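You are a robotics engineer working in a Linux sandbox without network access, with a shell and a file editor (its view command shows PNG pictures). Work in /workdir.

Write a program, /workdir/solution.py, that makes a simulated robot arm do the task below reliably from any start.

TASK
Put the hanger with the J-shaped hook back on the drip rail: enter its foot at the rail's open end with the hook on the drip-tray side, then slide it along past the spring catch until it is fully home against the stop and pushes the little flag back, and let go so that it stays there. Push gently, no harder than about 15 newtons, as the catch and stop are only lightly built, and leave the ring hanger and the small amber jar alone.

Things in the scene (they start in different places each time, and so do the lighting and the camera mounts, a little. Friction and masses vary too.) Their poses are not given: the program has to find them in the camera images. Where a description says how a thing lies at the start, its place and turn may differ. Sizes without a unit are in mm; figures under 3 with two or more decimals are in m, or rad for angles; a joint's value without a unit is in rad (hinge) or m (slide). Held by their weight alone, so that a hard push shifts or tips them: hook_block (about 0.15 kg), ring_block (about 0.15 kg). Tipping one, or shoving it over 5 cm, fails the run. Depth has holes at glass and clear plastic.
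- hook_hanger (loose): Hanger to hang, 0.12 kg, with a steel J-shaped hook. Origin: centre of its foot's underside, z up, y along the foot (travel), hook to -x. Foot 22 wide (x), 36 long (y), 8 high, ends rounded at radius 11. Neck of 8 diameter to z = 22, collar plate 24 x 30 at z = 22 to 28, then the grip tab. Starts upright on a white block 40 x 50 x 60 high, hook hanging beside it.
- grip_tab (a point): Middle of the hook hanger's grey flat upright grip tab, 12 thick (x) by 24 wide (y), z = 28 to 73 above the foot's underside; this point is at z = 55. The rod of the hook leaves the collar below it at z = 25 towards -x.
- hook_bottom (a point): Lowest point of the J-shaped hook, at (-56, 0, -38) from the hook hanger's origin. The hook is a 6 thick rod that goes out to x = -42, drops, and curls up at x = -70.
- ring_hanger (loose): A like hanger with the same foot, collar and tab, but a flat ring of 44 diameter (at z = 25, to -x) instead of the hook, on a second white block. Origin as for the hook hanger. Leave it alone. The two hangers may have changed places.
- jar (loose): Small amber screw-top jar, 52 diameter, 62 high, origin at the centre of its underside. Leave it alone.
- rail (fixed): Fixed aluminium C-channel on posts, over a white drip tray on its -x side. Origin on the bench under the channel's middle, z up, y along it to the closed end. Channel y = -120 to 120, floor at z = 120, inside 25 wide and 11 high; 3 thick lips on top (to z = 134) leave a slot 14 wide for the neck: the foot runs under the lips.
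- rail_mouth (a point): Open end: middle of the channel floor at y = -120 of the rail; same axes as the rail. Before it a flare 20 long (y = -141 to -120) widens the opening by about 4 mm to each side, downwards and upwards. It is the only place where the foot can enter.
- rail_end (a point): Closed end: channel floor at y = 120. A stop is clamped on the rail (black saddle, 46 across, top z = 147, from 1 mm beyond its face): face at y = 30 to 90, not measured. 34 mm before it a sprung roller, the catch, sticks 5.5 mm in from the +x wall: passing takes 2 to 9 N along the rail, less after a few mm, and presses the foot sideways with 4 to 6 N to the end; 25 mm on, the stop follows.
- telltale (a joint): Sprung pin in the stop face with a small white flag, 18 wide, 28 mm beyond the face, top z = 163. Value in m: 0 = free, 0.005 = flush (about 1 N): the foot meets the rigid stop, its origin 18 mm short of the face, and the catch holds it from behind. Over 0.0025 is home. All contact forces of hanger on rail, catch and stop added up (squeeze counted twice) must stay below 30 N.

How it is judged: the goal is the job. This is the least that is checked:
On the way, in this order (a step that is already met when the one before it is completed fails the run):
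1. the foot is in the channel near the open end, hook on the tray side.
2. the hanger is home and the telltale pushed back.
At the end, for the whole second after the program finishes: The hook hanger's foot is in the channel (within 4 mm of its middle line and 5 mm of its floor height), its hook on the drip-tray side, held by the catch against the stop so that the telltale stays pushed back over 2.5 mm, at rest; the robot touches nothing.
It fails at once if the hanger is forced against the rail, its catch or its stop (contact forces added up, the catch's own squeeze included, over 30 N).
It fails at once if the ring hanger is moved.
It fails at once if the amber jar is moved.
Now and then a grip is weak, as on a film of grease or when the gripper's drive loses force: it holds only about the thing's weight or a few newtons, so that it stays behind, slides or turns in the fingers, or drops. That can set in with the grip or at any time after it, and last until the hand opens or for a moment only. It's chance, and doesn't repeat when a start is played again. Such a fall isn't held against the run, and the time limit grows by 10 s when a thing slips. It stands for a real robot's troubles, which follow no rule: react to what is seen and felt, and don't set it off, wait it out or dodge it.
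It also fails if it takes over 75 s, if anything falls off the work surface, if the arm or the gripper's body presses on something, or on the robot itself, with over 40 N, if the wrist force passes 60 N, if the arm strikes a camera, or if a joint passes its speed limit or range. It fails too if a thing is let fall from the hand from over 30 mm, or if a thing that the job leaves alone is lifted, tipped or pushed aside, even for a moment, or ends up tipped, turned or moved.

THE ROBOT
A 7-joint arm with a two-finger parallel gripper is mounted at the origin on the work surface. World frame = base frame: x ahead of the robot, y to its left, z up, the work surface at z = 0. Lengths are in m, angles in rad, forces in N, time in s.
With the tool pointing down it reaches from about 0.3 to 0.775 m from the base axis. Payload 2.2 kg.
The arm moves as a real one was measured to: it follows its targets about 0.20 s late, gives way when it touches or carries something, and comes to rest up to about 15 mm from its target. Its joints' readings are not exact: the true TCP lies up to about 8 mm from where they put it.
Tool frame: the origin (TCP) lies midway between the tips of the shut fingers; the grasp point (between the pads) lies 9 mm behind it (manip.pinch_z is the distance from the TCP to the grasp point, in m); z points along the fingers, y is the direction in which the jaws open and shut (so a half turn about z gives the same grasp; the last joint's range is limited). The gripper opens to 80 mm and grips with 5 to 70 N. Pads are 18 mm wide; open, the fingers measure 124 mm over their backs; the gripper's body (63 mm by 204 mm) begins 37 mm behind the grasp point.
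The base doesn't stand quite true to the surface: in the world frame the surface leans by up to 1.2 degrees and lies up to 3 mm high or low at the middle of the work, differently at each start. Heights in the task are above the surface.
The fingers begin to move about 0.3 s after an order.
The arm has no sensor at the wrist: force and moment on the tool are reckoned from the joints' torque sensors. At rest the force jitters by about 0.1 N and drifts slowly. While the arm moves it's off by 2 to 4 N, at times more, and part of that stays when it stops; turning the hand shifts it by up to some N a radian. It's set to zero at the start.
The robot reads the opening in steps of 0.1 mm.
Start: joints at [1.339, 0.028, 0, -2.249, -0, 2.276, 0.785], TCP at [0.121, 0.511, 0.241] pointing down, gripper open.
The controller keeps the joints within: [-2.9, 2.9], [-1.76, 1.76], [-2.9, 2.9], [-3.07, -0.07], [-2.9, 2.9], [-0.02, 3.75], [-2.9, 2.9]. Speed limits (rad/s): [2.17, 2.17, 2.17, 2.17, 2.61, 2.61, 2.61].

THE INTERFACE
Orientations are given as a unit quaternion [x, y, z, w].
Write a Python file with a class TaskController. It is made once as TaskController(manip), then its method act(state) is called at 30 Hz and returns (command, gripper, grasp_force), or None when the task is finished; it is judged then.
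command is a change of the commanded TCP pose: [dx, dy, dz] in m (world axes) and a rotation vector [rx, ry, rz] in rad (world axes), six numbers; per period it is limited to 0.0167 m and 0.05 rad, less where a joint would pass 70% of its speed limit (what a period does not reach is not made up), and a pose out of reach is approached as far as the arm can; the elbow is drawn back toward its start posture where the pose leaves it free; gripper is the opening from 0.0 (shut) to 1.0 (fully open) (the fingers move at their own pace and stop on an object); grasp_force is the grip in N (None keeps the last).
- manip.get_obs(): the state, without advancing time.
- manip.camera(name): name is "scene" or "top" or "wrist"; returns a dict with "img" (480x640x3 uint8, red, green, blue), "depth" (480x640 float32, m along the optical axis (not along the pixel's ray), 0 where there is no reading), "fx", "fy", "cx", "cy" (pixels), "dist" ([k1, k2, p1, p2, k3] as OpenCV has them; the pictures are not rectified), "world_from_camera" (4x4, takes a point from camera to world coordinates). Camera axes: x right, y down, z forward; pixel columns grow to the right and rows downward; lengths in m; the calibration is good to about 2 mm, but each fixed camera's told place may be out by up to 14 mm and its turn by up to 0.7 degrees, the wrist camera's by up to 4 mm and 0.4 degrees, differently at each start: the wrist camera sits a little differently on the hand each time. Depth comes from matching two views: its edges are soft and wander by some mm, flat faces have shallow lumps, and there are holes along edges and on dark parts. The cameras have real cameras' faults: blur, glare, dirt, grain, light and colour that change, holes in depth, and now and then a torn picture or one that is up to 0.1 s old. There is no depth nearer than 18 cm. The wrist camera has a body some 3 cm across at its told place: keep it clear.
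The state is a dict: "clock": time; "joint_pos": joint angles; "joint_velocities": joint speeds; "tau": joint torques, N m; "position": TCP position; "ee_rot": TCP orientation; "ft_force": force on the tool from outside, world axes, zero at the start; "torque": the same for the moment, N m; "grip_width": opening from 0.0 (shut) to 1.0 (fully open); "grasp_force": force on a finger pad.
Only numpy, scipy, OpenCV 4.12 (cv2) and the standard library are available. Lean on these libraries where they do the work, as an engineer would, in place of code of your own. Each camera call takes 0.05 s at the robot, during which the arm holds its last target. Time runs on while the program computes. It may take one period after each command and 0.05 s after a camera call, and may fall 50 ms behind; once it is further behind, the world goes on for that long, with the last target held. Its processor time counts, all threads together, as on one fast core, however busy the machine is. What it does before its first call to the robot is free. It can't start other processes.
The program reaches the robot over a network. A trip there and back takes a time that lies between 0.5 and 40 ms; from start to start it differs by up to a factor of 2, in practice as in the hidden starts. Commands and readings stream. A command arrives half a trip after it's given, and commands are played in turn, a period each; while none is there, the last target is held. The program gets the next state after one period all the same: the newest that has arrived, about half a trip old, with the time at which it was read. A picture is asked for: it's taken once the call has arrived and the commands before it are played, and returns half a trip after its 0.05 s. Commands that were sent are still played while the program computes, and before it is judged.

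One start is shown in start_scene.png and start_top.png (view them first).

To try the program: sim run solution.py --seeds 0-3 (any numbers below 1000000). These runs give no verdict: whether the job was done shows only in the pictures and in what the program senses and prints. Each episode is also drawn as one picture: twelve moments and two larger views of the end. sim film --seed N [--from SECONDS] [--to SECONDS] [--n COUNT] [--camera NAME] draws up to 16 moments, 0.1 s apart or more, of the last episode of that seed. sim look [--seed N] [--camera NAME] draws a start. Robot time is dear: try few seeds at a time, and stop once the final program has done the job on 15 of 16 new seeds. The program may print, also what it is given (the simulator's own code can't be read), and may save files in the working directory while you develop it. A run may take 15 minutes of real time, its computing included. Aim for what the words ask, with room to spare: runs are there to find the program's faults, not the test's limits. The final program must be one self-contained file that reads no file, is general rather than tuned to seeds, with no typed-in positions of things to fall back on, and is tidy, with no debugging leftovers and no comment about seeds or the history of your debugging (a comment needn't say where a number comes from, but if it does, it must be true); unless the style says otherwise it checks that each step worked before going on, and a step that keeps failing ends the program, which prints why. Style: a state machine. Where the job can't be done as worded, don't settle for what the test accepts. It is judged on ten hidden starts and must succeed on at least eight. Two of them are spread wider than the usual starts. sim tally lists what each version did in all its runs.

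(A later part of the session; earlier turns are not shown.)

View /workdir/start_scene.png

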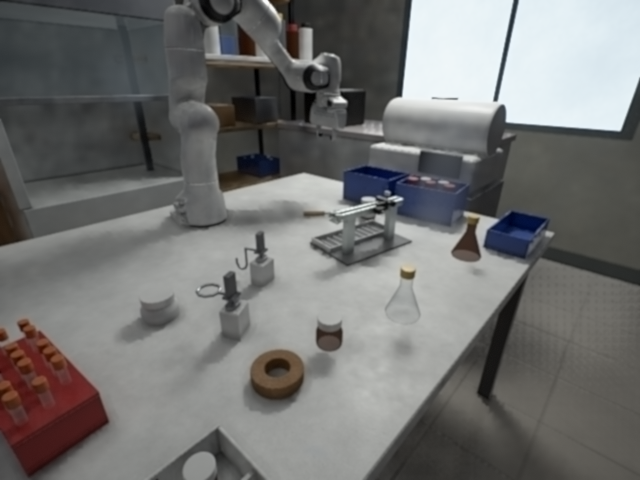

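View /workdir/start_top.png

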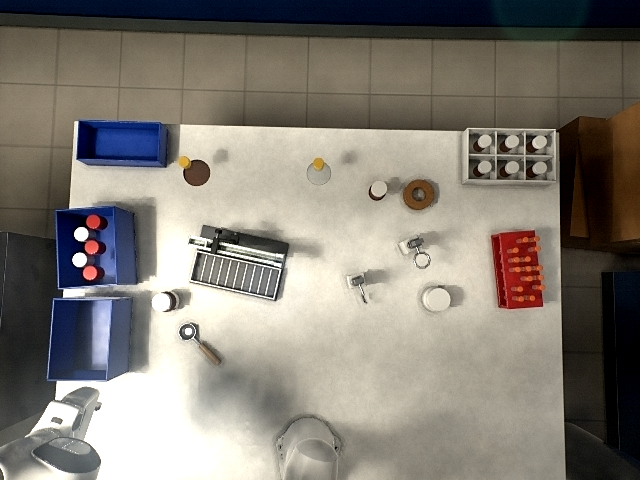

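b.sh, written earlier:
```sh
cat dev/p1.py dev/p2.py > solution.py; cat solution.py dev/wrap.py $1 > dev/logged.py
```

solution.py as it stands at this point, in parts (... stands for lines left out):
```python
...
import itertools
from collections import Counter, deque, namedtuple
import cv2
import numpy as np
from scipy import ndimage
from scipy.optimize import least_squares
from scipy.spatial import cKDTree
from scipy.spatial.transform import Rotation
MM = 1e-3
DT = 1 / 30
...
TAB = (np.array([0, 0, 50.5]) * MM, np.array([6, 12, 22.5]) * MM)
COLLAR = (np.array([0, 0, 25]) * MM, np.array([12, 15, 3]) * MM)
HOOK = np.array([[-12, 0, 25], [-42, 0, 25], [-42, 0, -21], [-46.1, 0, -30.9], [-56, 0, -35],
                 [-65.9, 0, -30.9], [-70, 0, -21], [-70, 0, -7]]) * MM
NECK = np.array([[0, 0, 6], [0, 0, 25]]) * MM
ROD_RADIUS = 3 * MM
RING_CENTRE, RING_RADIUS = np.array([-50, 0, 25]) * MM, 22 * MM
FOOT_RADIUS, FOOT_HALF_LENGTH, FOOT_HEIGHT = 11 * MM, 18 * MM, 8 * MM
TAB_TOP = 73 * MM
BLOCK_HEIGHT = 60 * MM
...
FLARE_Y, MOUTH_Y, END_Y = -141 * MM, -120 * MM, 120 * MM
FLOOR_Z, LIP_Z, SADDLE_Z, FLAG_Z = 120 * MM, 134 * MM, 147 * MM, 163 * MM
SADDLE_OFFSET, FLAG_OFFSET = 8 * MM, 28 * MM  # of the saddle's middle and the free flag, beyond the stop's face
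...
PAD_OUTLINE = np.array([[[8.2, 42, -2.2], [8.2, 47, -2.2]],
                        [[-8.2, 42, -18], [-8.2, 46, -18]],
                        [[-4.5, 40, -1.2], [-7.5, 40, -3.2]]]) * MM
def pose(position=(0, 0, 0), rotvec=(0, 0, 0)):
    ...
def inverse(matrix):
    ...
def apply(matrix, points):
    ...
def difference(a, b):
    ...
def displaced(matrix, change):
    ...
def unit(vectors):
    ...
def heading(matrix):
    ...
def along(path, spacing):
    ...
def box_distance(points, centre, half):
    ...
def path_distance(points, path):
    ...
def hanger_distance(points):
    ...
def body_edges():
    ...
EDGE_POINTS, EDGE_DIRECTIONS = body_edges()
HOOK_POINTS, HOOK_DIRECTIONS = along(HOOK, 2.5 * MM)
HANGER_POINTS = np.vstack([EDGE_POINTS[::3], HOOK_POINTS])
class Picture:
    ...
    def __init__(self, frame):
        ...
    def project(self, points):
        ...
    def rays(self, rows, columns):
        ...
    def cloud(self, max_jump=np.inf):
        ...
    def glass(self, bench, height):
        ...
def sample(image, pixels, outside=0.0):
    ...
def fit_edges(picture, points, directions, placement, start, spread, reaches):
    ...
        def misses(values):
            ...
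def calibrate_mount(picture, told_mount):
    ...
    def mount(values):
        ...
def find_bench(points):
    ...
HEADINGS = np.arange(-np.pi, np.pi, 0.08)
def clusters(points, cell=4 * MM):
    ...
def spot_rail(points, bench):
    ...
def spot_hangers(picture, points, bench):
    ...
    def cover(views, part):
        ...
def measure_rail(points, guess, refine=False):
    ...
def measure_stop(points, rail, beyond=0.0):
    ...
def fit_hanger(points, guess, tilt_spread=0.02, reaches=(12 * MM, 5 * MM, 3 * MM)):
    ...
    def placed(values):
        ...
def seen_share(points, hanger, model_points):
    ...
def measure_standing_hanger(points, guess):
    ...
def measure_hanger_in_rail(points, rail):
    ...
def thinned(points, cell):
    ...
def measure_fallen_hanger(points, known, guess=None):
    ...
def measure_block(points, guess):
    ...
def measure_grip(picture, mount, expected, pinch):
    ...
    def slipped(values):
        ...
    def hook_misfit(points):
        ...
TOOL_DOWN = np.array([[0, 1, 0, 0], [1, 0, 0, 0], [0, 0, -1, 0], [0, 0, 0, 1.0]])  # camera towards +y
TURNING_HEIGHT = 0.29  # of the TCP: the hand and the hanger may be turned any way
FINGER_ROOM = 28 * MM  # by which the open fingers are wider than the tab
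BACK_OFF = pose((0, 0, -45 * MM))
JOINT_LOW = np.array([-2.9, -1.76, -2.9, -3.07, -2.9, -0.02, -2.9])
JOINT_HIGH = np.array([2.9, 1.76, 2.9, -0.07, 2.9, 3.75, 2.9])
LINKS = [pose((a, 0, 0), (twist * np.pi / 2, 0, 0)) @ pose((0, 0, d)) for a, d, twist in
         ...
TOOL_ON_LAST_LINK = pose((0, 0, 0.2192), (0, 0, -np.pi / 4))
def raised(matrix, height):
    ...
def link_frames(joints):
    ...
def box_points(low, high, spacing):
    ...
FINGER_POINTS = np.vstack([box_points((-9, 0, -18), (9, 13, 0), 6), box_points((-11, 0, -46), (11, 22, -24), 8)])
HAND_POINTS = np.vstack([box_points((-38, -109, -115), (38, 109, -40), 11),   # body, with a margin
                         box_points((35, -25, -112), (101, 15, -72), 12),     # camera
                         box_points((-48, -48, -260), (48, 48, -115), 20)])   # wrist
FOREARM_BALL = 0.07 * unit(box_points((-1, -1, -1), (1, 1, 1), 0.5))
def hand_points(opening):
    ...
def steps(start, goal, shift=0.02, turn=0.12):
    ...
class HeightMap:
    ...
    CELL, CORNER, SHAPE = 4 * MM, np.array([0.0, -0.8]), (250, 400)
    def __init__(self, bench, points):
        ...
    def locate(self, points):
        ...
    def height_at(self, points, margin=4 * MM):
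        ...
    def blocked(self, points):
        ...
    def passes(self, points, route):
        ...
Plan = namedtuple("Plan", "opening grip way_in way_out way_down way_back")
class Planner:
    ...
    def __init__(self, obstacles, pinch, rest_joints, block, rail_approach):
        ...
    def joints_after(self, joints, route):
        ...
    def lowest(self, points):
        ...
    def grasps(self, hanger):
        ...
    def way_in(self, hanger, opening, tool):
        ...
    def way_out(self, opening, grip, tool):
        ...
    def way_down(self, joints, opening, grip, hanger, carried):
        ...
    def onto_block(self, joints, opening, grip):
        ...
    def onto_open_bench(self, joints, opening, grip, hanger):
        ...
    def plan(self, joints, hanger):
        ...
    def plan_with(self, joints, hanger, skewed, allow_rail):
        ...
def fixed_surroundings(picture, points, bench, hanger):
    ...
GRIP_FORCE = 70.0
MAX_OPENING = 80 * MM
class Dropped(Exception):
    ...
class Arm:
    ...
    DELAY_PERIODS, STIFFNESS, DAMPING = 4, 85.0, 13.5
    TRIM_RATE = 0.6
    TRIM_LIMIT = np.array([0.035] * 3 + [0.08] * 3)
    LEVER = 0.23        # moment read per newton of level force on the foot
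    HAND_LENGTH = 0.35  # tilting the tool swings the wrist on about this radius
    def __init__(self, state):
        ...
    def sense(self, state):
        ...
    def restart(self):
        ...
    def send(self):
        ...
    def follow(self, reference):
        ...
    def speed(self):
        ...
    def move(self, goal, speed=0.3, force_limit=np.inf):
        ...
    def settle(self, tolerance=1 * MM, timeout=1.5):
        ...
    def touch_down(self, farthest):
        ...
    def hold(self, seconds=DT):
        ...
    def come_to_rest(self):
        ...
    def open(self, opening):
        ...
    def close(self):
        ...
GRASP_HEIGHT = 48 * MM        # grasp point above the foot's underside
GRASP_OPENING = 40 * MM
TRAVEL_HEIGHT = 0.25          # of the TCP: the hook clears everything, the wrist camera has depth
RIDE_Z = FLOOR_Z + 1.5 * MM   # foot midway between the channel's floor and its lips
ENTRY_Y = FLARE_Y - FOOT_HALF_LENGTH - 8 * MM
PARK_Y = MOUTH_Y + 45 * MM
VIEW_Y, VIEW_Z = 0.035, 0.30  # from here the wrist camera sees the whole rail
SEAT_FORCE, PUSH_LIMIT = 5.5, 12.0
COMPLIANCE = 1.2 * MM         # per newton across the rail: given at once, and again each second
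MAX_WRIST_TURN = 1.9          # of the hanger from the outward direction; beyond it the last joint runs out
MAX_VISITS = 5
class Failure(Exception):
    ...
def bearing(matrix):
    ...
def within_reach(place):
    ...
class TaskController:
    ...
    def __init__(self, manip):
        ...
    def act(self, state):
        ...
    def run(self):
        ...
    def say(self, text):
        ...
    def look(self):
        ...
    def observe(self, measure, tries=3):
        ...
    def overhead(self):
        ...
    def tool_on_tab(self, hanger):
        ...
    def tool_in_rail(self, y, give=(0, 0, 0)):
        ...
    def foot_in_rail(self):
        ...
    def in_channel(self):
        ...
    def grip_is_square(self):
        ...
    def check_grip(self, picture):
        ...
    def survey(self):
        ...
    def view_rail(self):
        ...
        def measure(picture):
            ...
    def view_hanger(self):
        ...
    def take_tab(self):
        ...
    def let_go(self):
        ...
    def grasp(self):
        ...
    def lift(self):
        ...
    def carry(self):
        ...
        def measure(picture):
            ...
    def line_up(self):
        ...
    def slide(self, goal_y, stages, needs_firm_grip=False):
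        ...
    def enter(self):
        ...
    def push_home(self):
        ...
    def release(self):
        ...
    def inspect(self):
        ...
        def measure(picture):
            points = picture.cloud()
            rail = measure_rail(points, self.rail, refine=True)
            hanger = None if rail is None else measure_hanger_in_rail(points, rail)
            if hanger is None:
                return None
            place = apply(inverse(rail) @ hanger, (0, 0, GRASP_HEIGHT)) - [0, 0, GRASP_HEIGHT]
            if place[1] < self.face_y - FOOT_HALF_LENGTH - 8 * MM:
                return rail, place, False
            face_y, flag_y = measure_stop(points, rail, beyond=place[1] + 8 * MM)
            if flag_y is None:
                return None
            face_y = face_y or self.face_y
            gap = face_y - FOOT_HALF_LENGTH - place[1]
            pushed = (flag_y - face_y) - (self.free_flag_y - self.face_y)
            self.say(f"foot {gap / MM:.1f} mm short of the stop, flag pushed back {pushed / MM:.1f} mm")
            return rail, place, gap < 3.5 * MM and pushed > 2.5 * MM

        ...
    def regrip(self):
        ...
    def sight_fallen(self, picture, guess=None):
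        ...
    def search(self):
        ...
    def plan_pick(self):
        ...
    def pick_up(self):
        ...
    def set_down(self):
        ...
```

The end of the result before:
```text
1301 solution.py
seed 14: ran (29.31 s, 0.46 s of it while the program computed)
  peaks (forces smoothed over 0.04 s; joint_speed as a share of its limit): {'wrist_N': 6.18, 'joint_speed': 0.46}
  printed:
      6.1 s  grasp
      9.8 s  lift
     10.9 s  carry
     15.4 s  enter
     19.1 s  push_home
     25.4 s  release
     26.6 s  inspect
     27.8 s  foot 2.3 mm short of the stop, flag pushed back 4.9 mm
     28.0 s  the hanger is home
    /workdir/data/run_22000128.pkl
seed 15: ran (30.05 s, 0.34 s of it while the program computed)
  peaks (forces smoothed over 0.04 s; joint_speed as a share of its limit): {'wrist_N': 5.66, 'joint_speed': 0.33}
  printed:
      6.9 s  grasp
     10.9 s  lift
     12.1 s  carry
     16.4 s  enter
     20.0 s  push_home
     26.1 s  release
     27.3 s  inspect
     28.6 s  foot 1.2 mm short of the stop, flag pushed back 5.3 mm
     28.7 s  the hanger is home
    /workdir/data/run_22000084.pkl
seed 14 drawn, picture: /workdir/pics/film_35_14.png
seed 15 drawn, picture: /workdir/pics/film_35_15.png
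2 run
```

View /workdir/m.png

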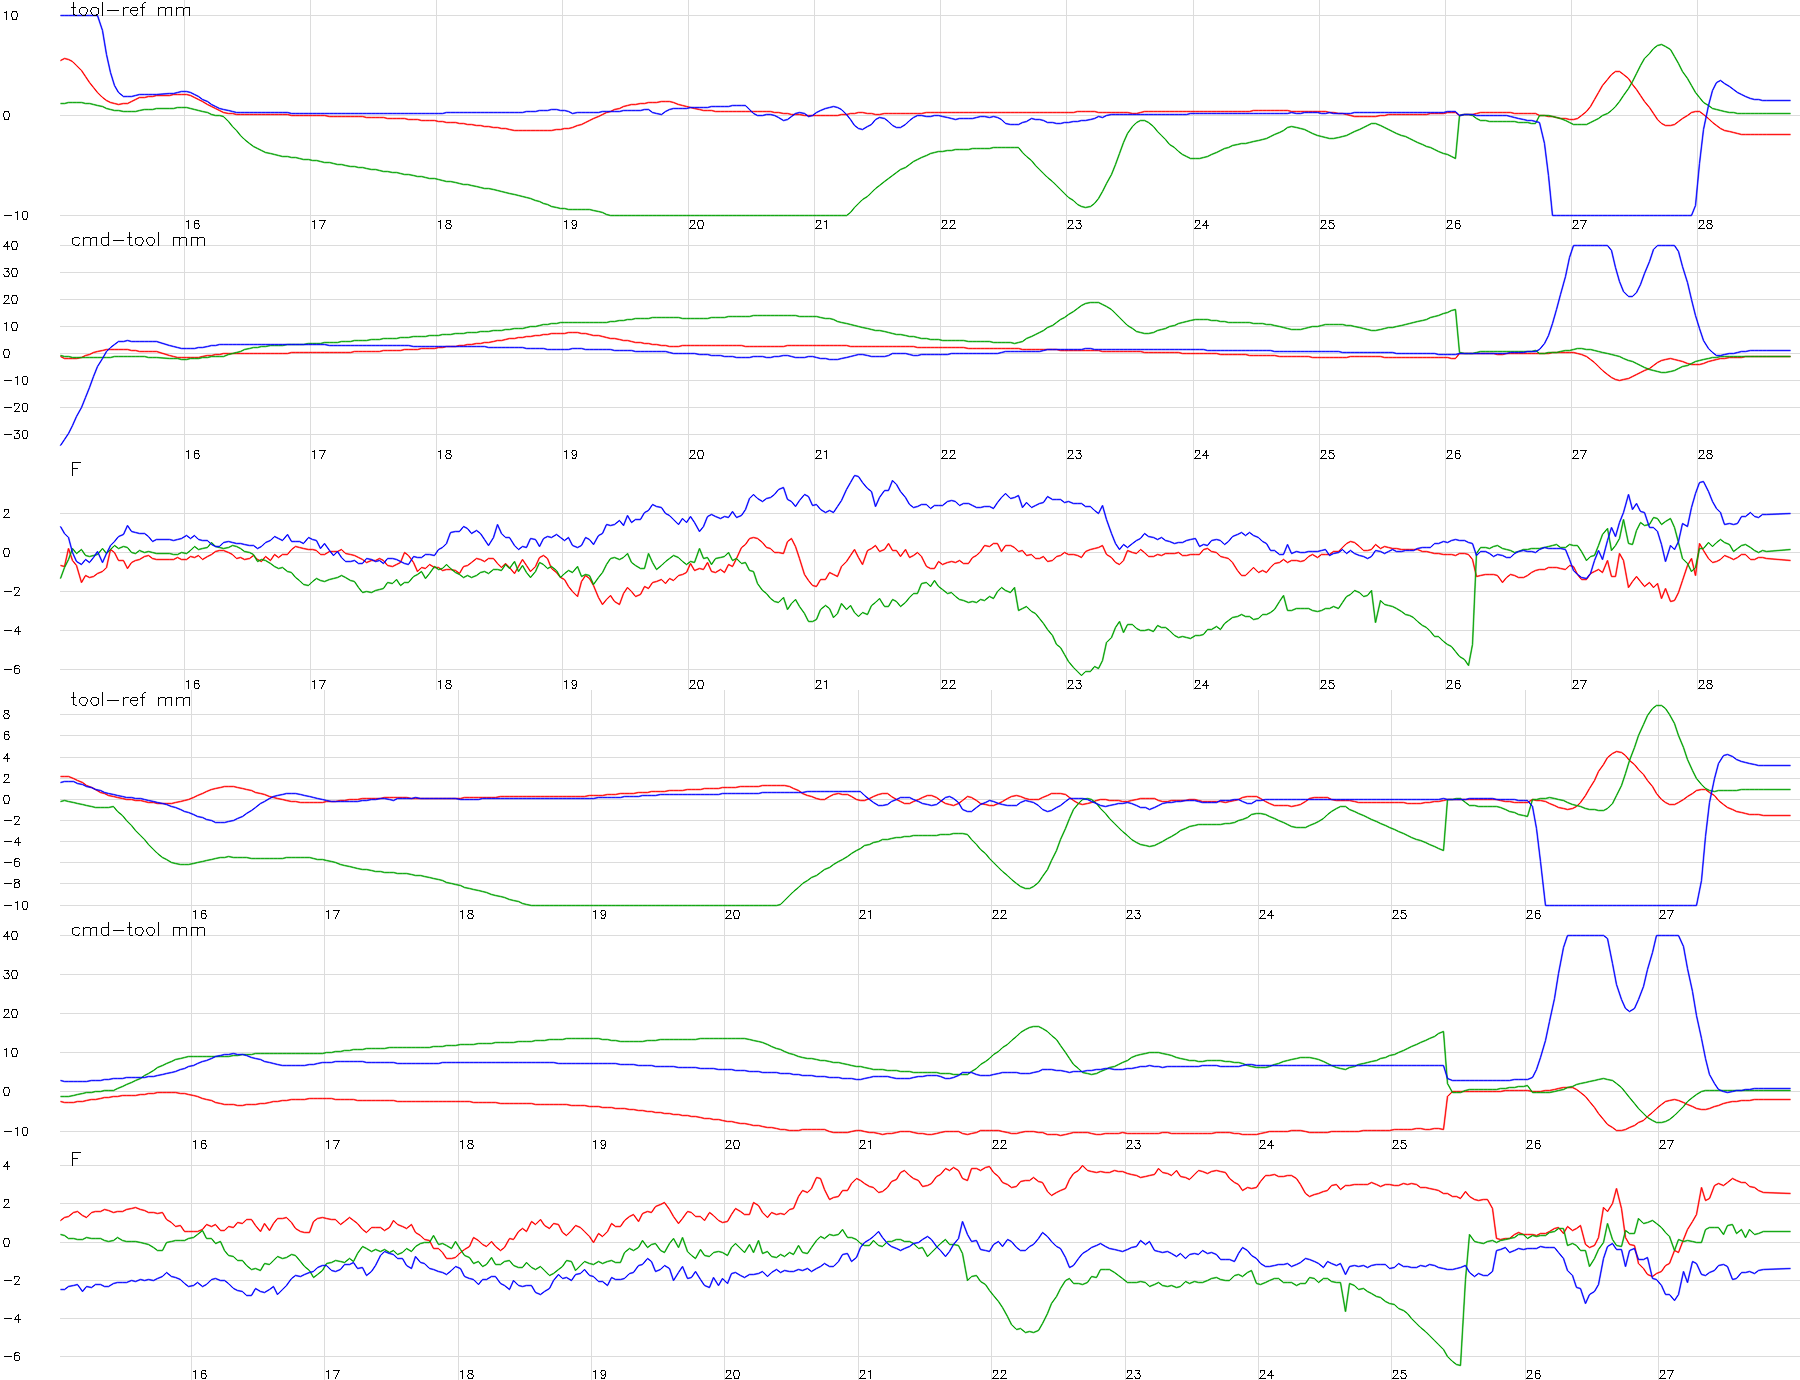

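```bash
cd /workdir; sed -i 's/gap < 3.5 \* MM and pushed/gap < 5 * MM and pushed/' dev/p2.py; sh dev/b.sh; wc -l dev/p1.py dev/p2.py; grep -E "^(def|class) " solution.py | sort | uniq -d; sed -n 1,60p solution.py; sed -n 215,740p solution.py
```

```text
  742 dev/p1.py
  559 dev/p2.py
 1301 total
"""Hang the J-hook hanger on the drip rail.

The overhead camera finds things roughly; the wrist camera measures the rail, the
hanger, and how the hanger sits in the fingers. Poses are 4x4 matrices, lengths are in m.
"""
import itertools
from collections import Counter, deque, namedtuple

import cv2
import numpy as np
from scipy import ndimage
from scipy.optimize import least_squares
from scipy.spatial import cKDTree
from scipy.spatial.transform import Rotation

MM = 1e-3
DT = 1 / 30

# Hanger, in its own frame. Boxes are (centre, half size); hook and neck are their centre lines.
TAB = (np.array([0, 0, 50.5]) * MM, np.array([6, 12, 22.5]) * MM)
COLLAR = (np.array([0, 0, 25]) * MM, np.array([12, 15, 3]) * MM)
HOOK = np.array([[-12, 0, 25], [-42, 0, 25], [-42, 0, -21], [-46.1, 0, -30.9], [-56, 0, -35],
                 [-65.9, 0, -30.9], [-70, 0, -21], [-70, 0, -7]]) * MM
NECK = np.array([[0, 0, 6], [0, 0, 25]]) * MM
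ROD_RADIUS = 3 * MM
RING_CENTRE, RING_RADIUS = np.array([-50, 0, 25]) * MM, 22 * MM
FOOT_RADIUS, FOOT_HALF_LENGTH, FOOT_HEIGHT = 11 * MM, 18 * MM, 8 * MM
TAB_TOP = 73 * MM
BLOCK_HEIGHT = 60 * MM

# Rail, in its own frame.
FLARE_Y, MOUTH_Y, END_Y = -141 * MM, -120 * MM, 120 * MM
FLOOR_Z, LIP_Z, SADDLE_Z, FLAG_Z = 120 * MM, 134 * MM, 147 * MM, 163 * MM
SADDLE_OFFSET, FLAG_OFFSET = 8 * MM, 28 * MM  # of the saddle's middle and the free flag, beyond the stop's face

# Outline of an open finger pad as the wrist camera sees it: segments in the tool frame.
PAD_OUTLINE = np.array([[[8.2, 42, -2.2], [8.2, 47, -2.2]],
                        [[-8.2, 42, -18], [-8.2, 46, -18]],
                        [[-4.5, 40, -1.2], [-7.5, 40, -3.2]]]) * MM


# ---------------------------------------------------------------- geometry

def pose(position=(0, 0, 0), rotvec=(0, 0, 0)):
    matrix = np.eye(4)
    matrix[:3, :3] = Rotation.from_rotvec(rotvec).as_matrix()
    matrix[:3, 3] = position
    return matrix


def inverse(matrix):
    return np.linalg.inv(matrix)


def apply(matrix, points):
    return np.asarray(points) @ matrix[:3, :3].T + matrix[:3, 3]


def difference(a, b):
    """Shift and rotation vector, in world axes, that take pose b to pose a."""
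        return pose(values[:3], (0, 0, values[3])) @ told_mount

    values, matched = fit_edges(picture, points, directions, lambda v: inverse(mount(v)),
                                np.zeros(4), np.array([3 * MM, 3 * MM, 3 * MM, 0.003]), (22, 8, 3))
    return mount(values) if matched > 0.6 and np.abs(values[:3]).max() < 7 * MM else None


def find_bench(points):
    """Frame lying in the work surface, under the world's origin."""
    points = points[::5]
    basis = np.c_[points[:, :2], np.ones(len(points))]
    near = np.abs(points[:, 2]) < 0.04
    for band in (15 * MM, 8 * MM, 4 * MM, 3 * MM):
        plane = np.linalg.lstsq(basis[near], points[near, 2], rcond=None)[0]
        near = np.abs(points[:, 2] - basis @ plane) < band
    return pose((0, 0, plane[2]), (plane[1], -plane[0], 0))


# ---------------------------------------------------------------- finding things

HEADINGS = np.arange(-np.pi, np.pi, 0.08)


def clusters(points, cell=4 * MM):
    """Split points into groups that are connected as seen from above."""
    if len(points) == 0:
        return []
    cells = ((points[:, :2] - points[:, :2].min(axis=0)) / cell).astype(int) + 1
    grid = np.zeros(cells.max(axis=0) + 2, bool)
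    grid[tuple(cells.T)] = True
    labels, count = ndimage.label(ndimage.binary_dilation(grid), np.ones((3, 3)))
    return [points[labels[tuple(cells.T)] == label] for label in range(1, count + 1)]


def spot_rail(points, bench):
    """Rough rail pose: the long bar at lip height, with the stop on its far half."""
    local = apply(inverse(bench), points)
    for group in clusters(local[(local[:, 2] > 0.11) & (local[:, 2] < 0.17)]):
        high = group[group[:, 2] > LIP_Z + 8 * MM]
        if len(group) < 200 or len(high) == 0:
            continue
        line = cv2.fitLine(group[:, :2].astype(np.float32), cv2.DIST_WELSCH, 0.015, 1e-3, 1e-3).ravel()
        axis, centre = line[:2].astype(float), line[2:].astype(float)
        axis *= np.sign((np.median(high[:, :2], axis=0) - centre) @ axis)
        first, last = np.percentile((group[:, :2] - centre) @ axis, [0.5, 99.5])
        if abs(last - first - (END_Y - FLARE_Y)) < 0.04:
            origin = centre + axis * (first - FLARE_Y)
            return bench @ pose((*origin, 0), (0, 0, np.arctan2(-axis[0], axis[1])))
    return None


def spot_hangers(picture, points, bench):
    """Rough poses of what may be the hook hanger on its block, the likeliest first."""
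    local = apply(inverse(bench), points)
    cells = np.round(picture.project(apply(inverse(picture.camera), points[local[:, 2] < 12 * MM]))).astype(int)
    off_bench = np.ones(picture.depth.shape)
    off_bench[cells[:, 1].clip(0, off_bench.shape[0] - 1), cells[:, 0].clip(0, off_bench.shape[1] - 1)] = 0
    angle = np.linspace(0, 2 * np.pi, 24, endpoint=False)
    ring = RING_CENTRE + RING_RADIUS * np.c_[np.cos(angle), np.sin(angle), 0 * angle]
    ring = ring[np.abs(ring[:, 1]) > 12 * MM]
    hook = HOOK_POINTS[HOOK_POINTS[:, 0] < -28 * MM]
    shifts = np.array([(x, y, 0) for x in (-4, 0, 4) for y in (-4, 0, 4)]) * MM

    def cover(views, part):
        """Share of the part's points that fall on something raised, for each shift and view."""
        moved = (part + shifts[:, None])[:, None] @ views[:, :3, :3].transpose(0, 2, 1) + views[:, None, :3, 3]
        return sample(off_bench, picture.project(moved)).mean(axis=-1)

    found = []
    for group in clusters(local[local[:, 2] > BLOCK_HEIGHT + 45 * MM]):
        top = group[group[:, 2] > group[:, 2].max() - 12 * MM].mean(axis=0)
        like_a_tab = np.ptp(group[:, :2], axis=0).max() < 0.05 and abs(top[2] - BLOCK_HEIGHT - TAB_TOP) < 0.02
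        if len(group) < 8 or not like_a_tab or np.linalg.norm(top[:2]) > 0.81:
            continue
        poses = np.array([bench @ pose((*top[:2], BLOCK_HEIGHT), (0, 0, turn)) for turn in HEADINGS])
        views = inverse(picture.camera) @ poses
        hook_cover, ring_cover = (cover(views, part) for part in (hook, ring))
        shift, turn = np.unravel_index(np.argmax(hook_cover - ring_cover), hook_cover.shape)
        found.append((hook_cover[shift, turn] - ring_cover.max(), poses[turn] @ pose(shifts[shift])))
    return [candidate for _, candidate in sorted(found, key=lambda item: -item[0])]


def measure_rail(points, guess, refine=False):
    """Rail pose from the tops of its lips and the end of its flare, or None.

    With refine, the guess is an earlier measurement and only part of the rail need be in view.
    """
    bench = find_bench(points)
    origin = apply(inverse(bench), guess[:3, 3])
    rail = bench @ pose((*origin[:2], 0), (0, 0, heading(guess)))
    for half_width, band in ((40 * MM, 8 * MM), (24 * MM, 4 * MM), (20 * MM, 3 * MM)):
        local = apply(inverse(rail), points)
        local = local[(np.abs(local[:, 0]) < half_width) & (np.abs(local[:, 2] - LIP_Z - 2 * MM) < band + 2 * MM)]
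        bar = max(clusters(local, 7 * MM), key=len, default=local)
        if len(bar) < 500:
            return None
        end = np.percentile(bar[:, 1], 0.2)
        rows = []
        for y in np.arange(end + 24 * MM, END_Y, 5 * MM):
            cut = bar[np.abs(bar[:, 1] - y) < 2.5 * MM]
            if len(cut) > 30:
                left, right = np.percentile(cut[:, 0], [3, 97])
                if 24 * MM < right - left < 36 * MM:
                    rows.append((y, (left + right) / 2, np.percentile(cut[:, 2], 65)))
        if len(rows) < 4:
            return None
        y, x, z = np.array(rows).T
        line = least_squares(lambda v: v[0] + v[1] * y * (not refine) - x, [np.median(x), 0],
                             loss="soft_l1", f_scale=0.5 * MM).x
        rail = rail @ pose((line[0], end - FLARE_Y, np.median(z[:12]) - LIP_Z), (0, 0, -np.arctan(line[1])))
    back = apply(inverse(rail), guess[:3, 3])[1]
    flare_hidden = refine and abs(back) > 8 * MM
    return rail @ pose((0, back, 0)) if flare_hidden else rail


def measure_stop(points, rail, beyond=0.0):
    """Where along the rail the stop's face and the flag are; either is None if it is not seen."""
    local = apply(inverse(rail), points)
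    local = local[(local[:, 1] > beyond) & (local[:, 1] < END_Y + 20 * MM)]
    saddle = local[(np.abs(local[:, 0] + 19 * MM) < 3 * MM) & (np.abs(local[:, 2] - SADDLE_Z) < 5 * MM)]
    flag = local[(np.abs(local[:, 0]) < 10 * MM) & (np.abs(local[:, 2] - FLAG_Z) < 8 * MM)]
    flag = flag[flag[:, 1] > beyond + 20 * MM]
    if len(flag) < 20:
        return None, None
    flag_y = flag[flag[:, 2] > np.percentile(flag[:, 2], 95) - 3 * MM, 1].mean()
    face_y = np.percentile(saddle[:, 1], [5, 95]).mean() - SADDLE_OFFSET if len(saddle) >= 60 else np.inf
    return (face_y if -4 * MM < flag_y - face_y - FLAG_OFFSET < 8 * MM else None), flag_y


def fit_hanger(points, guess, tilt_spread=0.02, reaches=(12 * MM, 5 * MM, 3 * MM)):
    """Hook hanger's pose that best lays its surface on the points near it."""
    spread = np.array([0.05, 0.05, 0.05, tilt_spread, tilt_spread, 1])
    middle = pose(COLLAR[0])

    def placed(values):
        return guess @ middle @ pose(values[:3], values[3:]) @ inverse(middle)

    values = np.zeros(6)
    for reach in reaches:
        near = points[np.abs(hanger_distance(apply(inverse(placed(values)), points))) < reach]
        if len(near) < 30:
            return None
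        near = near[::len(near) // 400 + 1]
        values = least_squares(lambda v: np.r_[hanger_distance(apply(inverse(placed(v)), near)) / MM, v / spread],
                               values, loss="soft_l1", x_scale=[MM, MM, MM, 0.03, 0.03, 0.03], max_nfev=8).x
    return placed(values)


def seen_share(points, hanger, model_points):
    """Share of the model's points that have a measured point close by."""
    gaps = cKDTree(points).query(apply(hanger, model_points))[0]
    return np.mean(gaps < ROD_RADIUS + 2.5 * MM)


def measure_standing_hanger(points, guess):
    """Pose of the hook hanger on its block near the guess; None if it is not there."""
    bench = find_bench(points)
    local = apply(inverse(bench), points)
    local = local[np.linalg.norm(local[:, :2] - apply(inverse(bench), guess[:3, 3])[:2], axis=1) < 0.11]
    local = local[local[:, 2] > 12 * MM]
    off_centre = np.linalg.norm(local[:, :2] - apply(inverse(bench), guess[:3, 3])[:2], axis=1)
    top = local[(off_centre < 0.04) & (np.abs(local[:, 2] - BLOCK_HEIGHT - TAB_TOP) < 5 * MM)]
    if len(top) < 30:
        return None
    centre = np.median(top, axis=0)
    on_block = (np.linalg.norm(local[:, :2] - centre[:2], axis=1) < 35 * MM) & (local[:, 2] < BLOCK_HEIGHT + 4 * MM)
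    local = local[~on_block]
    tree = cKDTree(local)
    poses = [pose((*centre[:2], BLOCK_HEIGHT), (0, 0, turn)) for turn in HEADINGS]
    start = min(poses, key=lambda p: np.minimum(tree.query(apply(p, HOOK_POINTS), distance_upper_bound=0.02)[0], 0.02).sum())
    hanger = fit_hanger(local, start)
    if hanger is None or seen_share(local, hanger, HOOK_POINTS[HOOK_POINTS[:, 2] < 10 * MM]) < 0.5:
        return None
    return bench @ hanger


def measure_hanger_in_rail(points, rail):
    """Pose of the hook hanger where it stands in the channel, or None."""
    local = apply(inverse(rail), points)
    top = local[(np.abs(local[:, 0]) < 20 * MM) & (np.abs(local[:, 2] - FLOOR_Z - TAB_TOP) < 6 * MM)]
    if len(top) < 50:
        return None
    guess = rail @ pose((*np.median(top[:, :2], axis=0), FLOOR_Z))
    clear_of_rail = (local[:, 2] > SADDLE_Z + 6 * MM) | ((local[:, 0] < -28 * MM) & (local[:, 2] > 0.05))
    return fit_hanger(points[clear_of_rail], guess, tilt_spread=0.05)


def thinned(points, cell):
    """One point from each occupied cube."""
    return points[np.unique(np.floor(points / cell).astype(int), axis=0, return_index=True)[1]]


def measure_fallen_hanger(points, known, guess=None):
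    """Pose of the hook hanger, however it lies, among the points that `known` does not explain; or None."""
    local = apply(inverse(known.bench), points)
    fresh = points[(local[:, 2] > known.height_at(points, margin=12 * MM) + 4.5 * MM) & (local[:, 2] < 0.22)]
    if guess is not None:
        fresh = fresh[hanger_distance(apply(inverse(guess), fresh)) < 0.02]
    for body in sorted(clusters(fresh), key=len, reverse=True)[:3]:
        centre = np.median(body, axis=0)
        near = thinned(fresh[np.linalg.norm(fresh - centre, axis=1) < 0.12], 3 * MM)
        near = near[cKDTree(body).query(near)[0] < 0.06]
        if len(near) < 80:
            continue
        if guess is None:
            turns = Rotation.random(1500, random_state=0)
            middle = np.array([-2, 0, 36]) * MM
            anchor = centre - [0, 0, 7 * MM]
            spread_out = thinned(near, 6 * MM) - anchor
            spread_out = spread_out[::len(spread_out) // 90 + 1]
            costs = np.minimum(np.abs(hanger_distance(spread_out @ turns.as_matrix() + middle)), 0.015).mean(axis=1)
            starts = [pose(anchor - turns[i].apply(middle), turns[i].as_rotvec()) for i in np.argsort(costs)[:8]]
        else:
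            starts = [guess]
        fits = [fit_hanger(near[::len(near) // 200 + 1], start, 1.0, (25 * MM, 8 * MM)) for start in starts]
        fits = [fit for fit in fits if fit is not None]
        if not fits:
            continue
        best = min(fits, key=lambda fit: np.minimum(np.abs(hanger_distance(apply(inverse(fit), near))), 6 * MM).mean())
        standing = points[(local[:, 2] > 3.5 * MM) & (np.linalg.norm(points - centre, axis=1) < 0.13)]
        hanger = fit_hanger(standing, best, 1.0, (4 * MM, 3 * MM))
        if hanger is None:
            continue
        explained = np.mean(np.abs(hanger_distance(apply(inverse(hanger), near))) < 4 * MM)
        if explained > 0.65 and seen_share(standing, hanger, HOOK_POINTS) > 0.4:
            return hanger
    return None


def measure_block(points, guess):
    """Pose of the middle of the bare block's top near the guess, or None if it is not in plain view."""
    local = apply(inverse(guess), points)
    top = local[(np.abs(local[:, 2]) < 6 * MM) & (np.linalg.norm(local[:, :2], axis=1) < 0.08)]
    top = min((group for group in clusters(top, 2 * MM) if len(group) > 300),
              key=lambda group: np.linalg.norm(group.mean(axis=0)), default=None)
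    if top is None:
        return None
    centre, size, _ = cv2.minAreaRect((top[:, :2] / MM).astype(np.float32))
    if np.abs(np.sort(size) - [40, 50]).max() > 7:
        return None
    return guess @ pose((*np.multiply(centre, MM), np.median(top[:, 2])))


def measure_grip(picture, mount, expected, pinch):
    """Hanger's pose in the tool frame, or None if it is not seen in the fingers.

    Between flat pads it can only slide and turn about the jaws' axis. It is too near for
    depth, so it shows as a hole: the hook's shape in that is matched first, then the colour edges.
< truncated lines 312-314 >
...nceTransform(near, cv2.DIST_L2, 5) - cv2.distanceTransform(1 - near, cv2.DIST_L2, 5)
    from_tool = inverse(mount)

    def slipped(values):
        return pose(pinch + values[:3], (0, values[3], 0)) @ pose(-pinch) @ expected

    def hook_misfit(points):
        radius = picture.matrix[0, 0] * ROD_RADIUS / points[..., 2] + 0.5
        return sample(inside, picture.project(points), -20) - radius

    shifts = np.array([[x, 0, z] for x in np.arange(-16, 17, 2) for z in np.arange(-8, 33, 2)]) * MM
    turns = np.radians(np.arange(-45, 46, 3))
    costs = np.array([np.minimum(np.abs(hook_misfit(apply(
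        from_tool, apply(slipped(np.r_[0, 0, 0, turn]), HOOK_POINTS[2::2]) + shifts[:, None]))), 10).mean(axis=1)
        + 15 * np.linalg.norm(shifts, axis=1) + 0.8 * abs(turn) for turn in turns])
    turn, shift = np.unravel_index(np.argmin(costs), costs.shape)
    if costs[turn, shift] > 5.5:
        return None
    rough = np.r_[shifts[shift], turns[turn]]

    eye = apply(inverse(slipped(rough)), mount[:3, 3])
    sideways = ROD_RADIUS * unit(np.cross(HOOK_DIRECTIONS, eye - HOOK_POINTS))
    points = np.vstack([EDGE_POINTS, HOOK_POINTS + sideways, HOOK_POINTS - sideways])
    directions = np.vstack([EDGE_DIRECTIONS, HOOK_DIRECTIONS, HOOK_DIRECTIONS])
    sight = points[:, None] + unit(eye - points)[:, None] * np.arange(1.5, 70, 2)[:, None] * MM
    across, _, forward = np.moveaxis(np.abs(apply(slipped(rough), sight) - [0, 0, -0.04]), -1, 0)
    behind_finger = (across < 11 * MM) & (forward < 0.04) & (np.abs(sight[..., 0]) > 5 * MM)
    visible = (hanger_distance(sight).min(axis=1) > -0.2 * MM) & ~behind_finger.any(axis=1)
    values, matched = fit_edges(picture, points[visible], directions[visible], lambda v: from_tool @ slipped(v),
                                rough, np.array([3 * MM, 1 * MM, 3 * MM, 0.05]), (9, 5, 3, 2))
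    return slipped(values) if matched > 0.4 else None


# ---------------------------------------------------------------- planning for a fallen hanger

TOOL_DOWN = np.array([[0, 1, 0, 0], [1, 0, 0, 0], [0, 0, -1, 0], [0, 0, 0, 1.0]])  # camera towards +y
TURNING_HEIGHT = 0.29  # of the TCP: the hand and the hanger may be turned any way
FINGER_ROOM = 28 * MM  # by which the open fingers are wider than the tab
BACK_OFF = pose((0, 0, -45 * MM))
JOINT_LOW = np.array([-2.9, -1.76, -2.9, -3.07, -2.9, -0.02, -2.9])
JOINT_HIGH = np.array([2.9, 1.76, 2.9, -0.07, 2.9, 3.75, 2.9])
LINKS = [pose((a, 0, 0), (twist * np.pi / 2, 0, 0)) @ pose((0, 0, d)) for a, d, twist in
         [(0, 0.333, 0), (0, 0, -1), (0, 0.316, 1), (0.0825, 0, 1), (-0.0825, 0.384, -1), (0, 0, 1), (0.088, 0, 1)]]
TOOL_ON_LAST_LINK = pose((0, 0, 0.2192), (0, 0, -np.pi / 4))


def raised(matrix, height):
    """The same pose at another height."""
    return pose((0, 0, height - matrix[2, 3])) @ matrix


def link_frames(joints):
    frames = [np.eye(4)]
    for link, cos, sin in zip(LINKS, np.cos(joints), np.sin(joints)):
        frames.append(frames[-1] @ link @ [[cos, -sin, 0, 0], [sin, cos, 0, 0], [0, 0, 1, 0], [0, 0, 0, 1]])
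    return np.array(frames[1:])


def box_points(low, high, spacing):
    """Points on the faces of a box given in mm."""
    axes = [np.linspace(a, b, int(np.ceil((b - a) / spacing)) + 1) for a, b in zip(low, high)]
    grid = np.stack(np.meshgrid(*axes), -1).reshape(-1, 3)
    return grid[((grid == low) | (grid == high)).any(axis=1)] * MM


FINGER_POINTS = np.vstack([box_points((-9, 0, -18), (9, 13, 0), 6), box_points((-11, 0, -46), (11, 22, -24), 8)])
HAND_POINTS = np.vstack([box_points((-38, -109, -115), (38, 109, -40), 11),   # body, with a margin
                         box_points((35, -25, -112), (101, 15, -72), 12),     # camera
                         box_points((-48, -48, -260), (48, 48, -115), 20)])   # wrist
FOREARM_BALL = 0.07 * unit(box_points((-1, -1, -1), (1, 1, 1), 0.5))


def hand_points(opening):
    finger = FINGER_POINTS + [0, opening / 2, 0]
    return np.vstack([finger, finger * [1, -1, 1], HAND_POINTS])


def steps(start, goal, shift=0.02, turn=0.12):
    """Poses along a straight move."""
    change = difference(goal, start)
    count = int(max(np.linalg.norm(change[:3]) / shift, np.linalg.norm(change[3:]) / turn)) + 1
    return [displaced(start, change * (i + 1) / count) for i in range(count)]


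class HeightMap:
    """How high things stand on the bench; whatever is under a point counts as solid."""

    CELL, CORNER, SHAPE = 4 * MM, np.array([0.0, -0.8]), (250, 400)

    def __init__(self, bench, points):
        self.bench, self.from_world = bench, inverse(bench)
        cells, heights = self.locate(points)
        self.heights = np.zeros(self.SHAPE)
        np.maximum.at(self.heights, cells, np.where(heights > 5 * MM, heights, 0))
        labels, _ = ndimage.label(self.heights > 0, np.ones((3, 3)))
        self.heights[np.bincount(labels.ravel())[labels] < 4] = 0
        self.widened = {}

    def locate(self, points):
        local = apply(self.from_world, points)
        cells = np.clip(((local[:, :2] - self.CORNER) / self.CELL).astype(int), 0, np.subtract(self.SHAPE, 1))
        return tuple(cells.T), local[:, 2]

    def height_at(self, points, margin=4 * MM):
        """Greatest height within the margin of each point."""
        if margin not in self.widened:
            self.widened[margin] = ndimage.maximum_filter(self.heights, 2 * round(margin / self.CELL) + 1)
        return self.widened[margin][self.locate(points)[0]]

    def blocked(self, points):
        return self.locate(points)[1] < self.height_at(points) + 0.5 * MM

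    def passes(self, points, route):
        """Whether points fixed to the tool stay clear along a route of tool poses."""
        legs = reversed(list(zip(route[:-1], route[1:])))
        return not any(self.blocked(apply(tool, points)).any()
                       for start, goal in legs for tool in steps(start, goal, 0.012)[::-1] + [start])


# grip is the hanger's pose in the tool frame and the ways are lists of tool poses.
# way_down and way_back are None if the grip will do for the rail.
Plan = namedtuple("Plan", "opening grip way_in way_out way_down way_back")


class Planner:
    """Finds a way to pick the hanger up as it lies and get it upright."""

    def __init__(self, obstacles, pinch, rest_joints, block, rail_approach):
        self.obstacles, self.pinch, self.rest_joints = obstacles, pinch, rest_joints
        self.block, self.rail_approach = block, rail_approach

    def joints_after(self, joints, route):
        """Joints at the end of a route; None if it nears a joint's limit or the forearm hits something."""
        frames = link_frames(joints)
        for goal in route:
            for tool in steps(frames[-1] @ TOOL_ON_LAST_LINK, goal, 0.05, 0.2):
                before = joints
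                for pull in (0.03, 0):
                    present = frames[-1] @ TOOL_ON_LAST_LINK
                    axes = frames[:, :3, 2]
                    jacobian = np.vstack([np.cross(axes, present[:3, 3] - frames[:, :3, 3]).T, axes.T])
                    drift = pull * (self.rest_joints - joints)
                    joints = joints + drift + np.linalg.lstsq(
                        jacobian, difference(tool, present) - jacobian @ drift, rcond=None)[0]
                    frames = link_frames(joints)
                if np.any((joints < JOINT_LOW + 0.15) | (joints > JOINT_HIGH - 0.15) | (np.abs(joints - before) > 0.33)):
                    return None
            wrist, elbow = frames[4, :3, 3], frames[3, :3, 3]
            if self.obstacles.blocked(np.vstack([FOREARM_BALL + wrist, FOREARM_BALL + 0.75 * wrist + 0.25 * elbow])).any():
                return None
        return joints

    def lowest(self, points):
        return self.obstacles.locate(points)[1].min()

    def grasps(self, hanger):
        """Ways to pinch the tab, the most upright first, as (lean, suits the rail, opening, grip, tool)."""
        for lean in np.radians([0, 15, -15, 30, -30, 45, -45, 60, -60, 75, -75, 90, -90, 110, -110]):
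            for quarter, height in itertools.product((0, 2, 1, 3), (50 * MM, 60 * MM)):
                at_pinch = pose((0, 0, height), (0, 0, quarter * np.pi / 2)) @ pose(rotvec=(lean, 0, 0)) @ TOOL_DOWN
                tool = hanger @ at_pinch
                slant = np.arcsin(tool[2, 1])
                if tool[2, 2] > -0.6 or abs(slant) > 0.7:
                    continue
                # A hanger that lies a little askew is rolled square by level jaws.
                level = displaced(tool, np.r_[0, 0, 0, slant * unit(np.cross([0, 0, 1], tool[:3, 1]))])
                lies, rolled = (self.lowest(apply(way, HANGER_POINTS)) for way in (hanger, level @ inverse(at_pinch)))
                if abs(slant) < 0.35 and lies - rolled < 4 * MM:
                    tool = level
                held = tool @ inverse(at_pinch)
                opening = 2 * TAB[1][quarter % 2] + FINGER_ROOM
                tool = tool @ pose(-self.pinch)
                lift = max(0, 2 * MM - self.lowest(apply(tool, hand_points(opening)[:2 * len(FINGER_POINTS)])))
                if lift < 8 * MM:
                    tool = pose((0, 0, lift)) @ tool
                    yield abs(lean), quarter == 0 and abs(lean) < 0.3, opening, inverse(tool) @ held, tool

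    def way_in(self, hanger, opening, tool):
        hand = hand_points(opening)
        route = [raised(tool @ BACK_OFF, TURNING_HEIGHT), tool @ BACK_OFF, tool]
        if not self.obstacles.passes(hand, route):
            return None
        touches = min(hanger_distance(apply(inverse(hanger) @ step, hand)).min() for step in steps(*route[1:]))
        return route if touches > 3 * MM else None

    def way_out(self, opening, grip, tool):
        """Straight up if nothing overhangs the hanger, otherwise sideways first."""
        hand, carried = hand_points(opening), apply(grip, HANGER_POINTS)
        clear = pose((0, 0, 20 * MM)) @ tool
        free = carried[~self.obstacles.blocked(apply(clear, carried))]
        angles = np.arange(8) * np.pi / 4
        for shift in [(0, 0, 0)] + [(r * np.cos(a), r * np.sin(a), 0) for r in (0.03, 0.06, 0.1) for a in angles]:
            aside = pose(shift) @ clear
            route = [clear, aside, raised(aside, TURNING_HEIGHT)]
            if (self.obstacles.passes(np.vstack([hand, free]), route[:2])
                    and self.obstacles.passes(np.vstack([hand, carried]), route[1:])):
                return route
        return None

    def way_down(self, joints, opening, grip, hanger, carried):
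        """Ways there and back to set the hanger down at a pose, and the joints after them; or None."""
        tool = hanger @ inverse(grip)
        there = [raised(tool, TURNING_HEIGHT), pose((0, 0, 10 * MM)) @ tool]
        back = [tool @ BACK_OFF, raised(tool @ BACK_OFF, TURNING_HEIGHT)]
        if not (self.obstacles.passes(hand_points(opening), [there[0], tool] + back)
                and self.obstacles.passes(apply(grip, carried), there)):
            return None
        joints = self.joints_after(joints, there + back)
        return None if joints is None else (there, back, joints)

    def onto_block(self, joints, opening, grip):
        outer_hook = HOOK_POINTS[HOOK_POINTS[:, 0] < -55 * MM]
        carried = np.vstack([outer_hook + [0, side, 0] for side in (-8 * MM, 8 * MM)])
        for turn in np.radians([0, 30, -30, 60, -60, 90, -90, 120, -120, 150, -150, 180]):
            hanger = self.block @ pose(rotvec=(0, 0, turn))
            way = self.way_down(joints, opening, grip, hanger, carried)
            if way and self.joints_after(way[2], [raised(hanger @ TOOL_DOWN, 0.2), self.rail_approach]) is not None:
                return way[:2]
        return None

    def onto_open_bench(self, joints, opening, grip, hanger):
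        """Lay the hanger in the open, turned so that it can be taken with the hand leaning towards its top."""
        tab = apply(hanger, TAB[0])
        spots = np.array([(r * np.cos(a), r * np.sin(a), 0)
                          for r in np.arange(0.38, 0.63, 0.03) for a in np.arange(-1, 1, 0.06)])
        spots = spots[self.obstacles.height_at(spots, margin=0.072) == 0]
        for spot in sorted(spots, key=lambda spot: np.linalg.norm(spot - tab))[:60:6]:
            to_base = np.arctan2(-spot[1], -spot[0]) - np.arctan2(hanger[1, 2], hanger[0, 2])
            for turn in to_base + np.radians([0, 45, -45, 90, -90]):
                laid = pose(spot, (0, 0, turn)) @ pose(-tab) @ hanger
                laid = pose((0, 0, 2 * MM - self.lowest(apply(laid, HANGER_POINTS)))) @ laid
                way = self.way_down(joints, opening, grip, laid, HANGER_POINTS)
                if way and any(self.way_in(laid, width, tool)
                               for lean, _, width, _, tool in self.grasps(laid) if lean < 0.8):
                    return way[:2]
        return None

    def plan(self, joints, hanger):
        """The quickest plan there is: straight to the rail, else by the block, else by the open bench.

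        Where there is no room for a square grasp, a skewed one turns the hanger as the jaws shut.
        """
        tab = pose(apply(hanger, TAB[0]))
        for skew in np.radians([0, 15, -15, 25, -25]):
            skewed = tab @ pose(rotvec=(0, 0, skew)) @ inverse(tab) @ hanger
            if plan := self.plan_with(joints, hanger, skewed, allow_rail=skew == 0):
                return plan
        return None

    def plan_with(self, joints, hanger, skewed, allow_rail):
        picks = []
        for lean, suits_rail, opening, grip, tool in self.grasps(skewed):
            way_in = self.way_in(hanger, opening, tool)
            way_out = way_in and self.way_out(opening, grip, tool)
            lifted = self.joints_after(joints, way_in + way_out) if way_out else None
            if lifted is None:
                continue
            pick = (opening, grip, way_in, way_out)
            if suits_rail and allow_rail and self.joints_after(lifted, [self.rail_approach]) is not None:
                return Plan(*pick, None, None)
            if lean < 1.1 and (way := self.onto_block(lifted, opening, grip)):
                return Plan(*pick, *way)
            picks.append((abs(tool[2, 2]), lifted, pick))
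        for _, lifted, pick in sorted(picks, key=lambda item: -item[0])[:4]:
            if way := self.onto_open_bench(lifted, *pick[:2], skewed):
                return Plan(*pick, *way)
        return None


def fixed_surroundings(picture, points, bench, hanger):
    """Overhead points of all that stands on the bench but the hook hanger, in the bench's frame."""
    standing = points[apply(inverse(bench), points)[:, 2] > 9 * MM]
    points = np.vstack([standing, picture.glass(bench, 0.02), picture.glass(bench, 0.06)])
    local = apply(inverse(hanger), points)
    on_block = (np.linalg.norm(local[:, :2], axis=1) < 36 * MM) & (local[:, 2] > 0)
    local[on_block, 2] = 0
```

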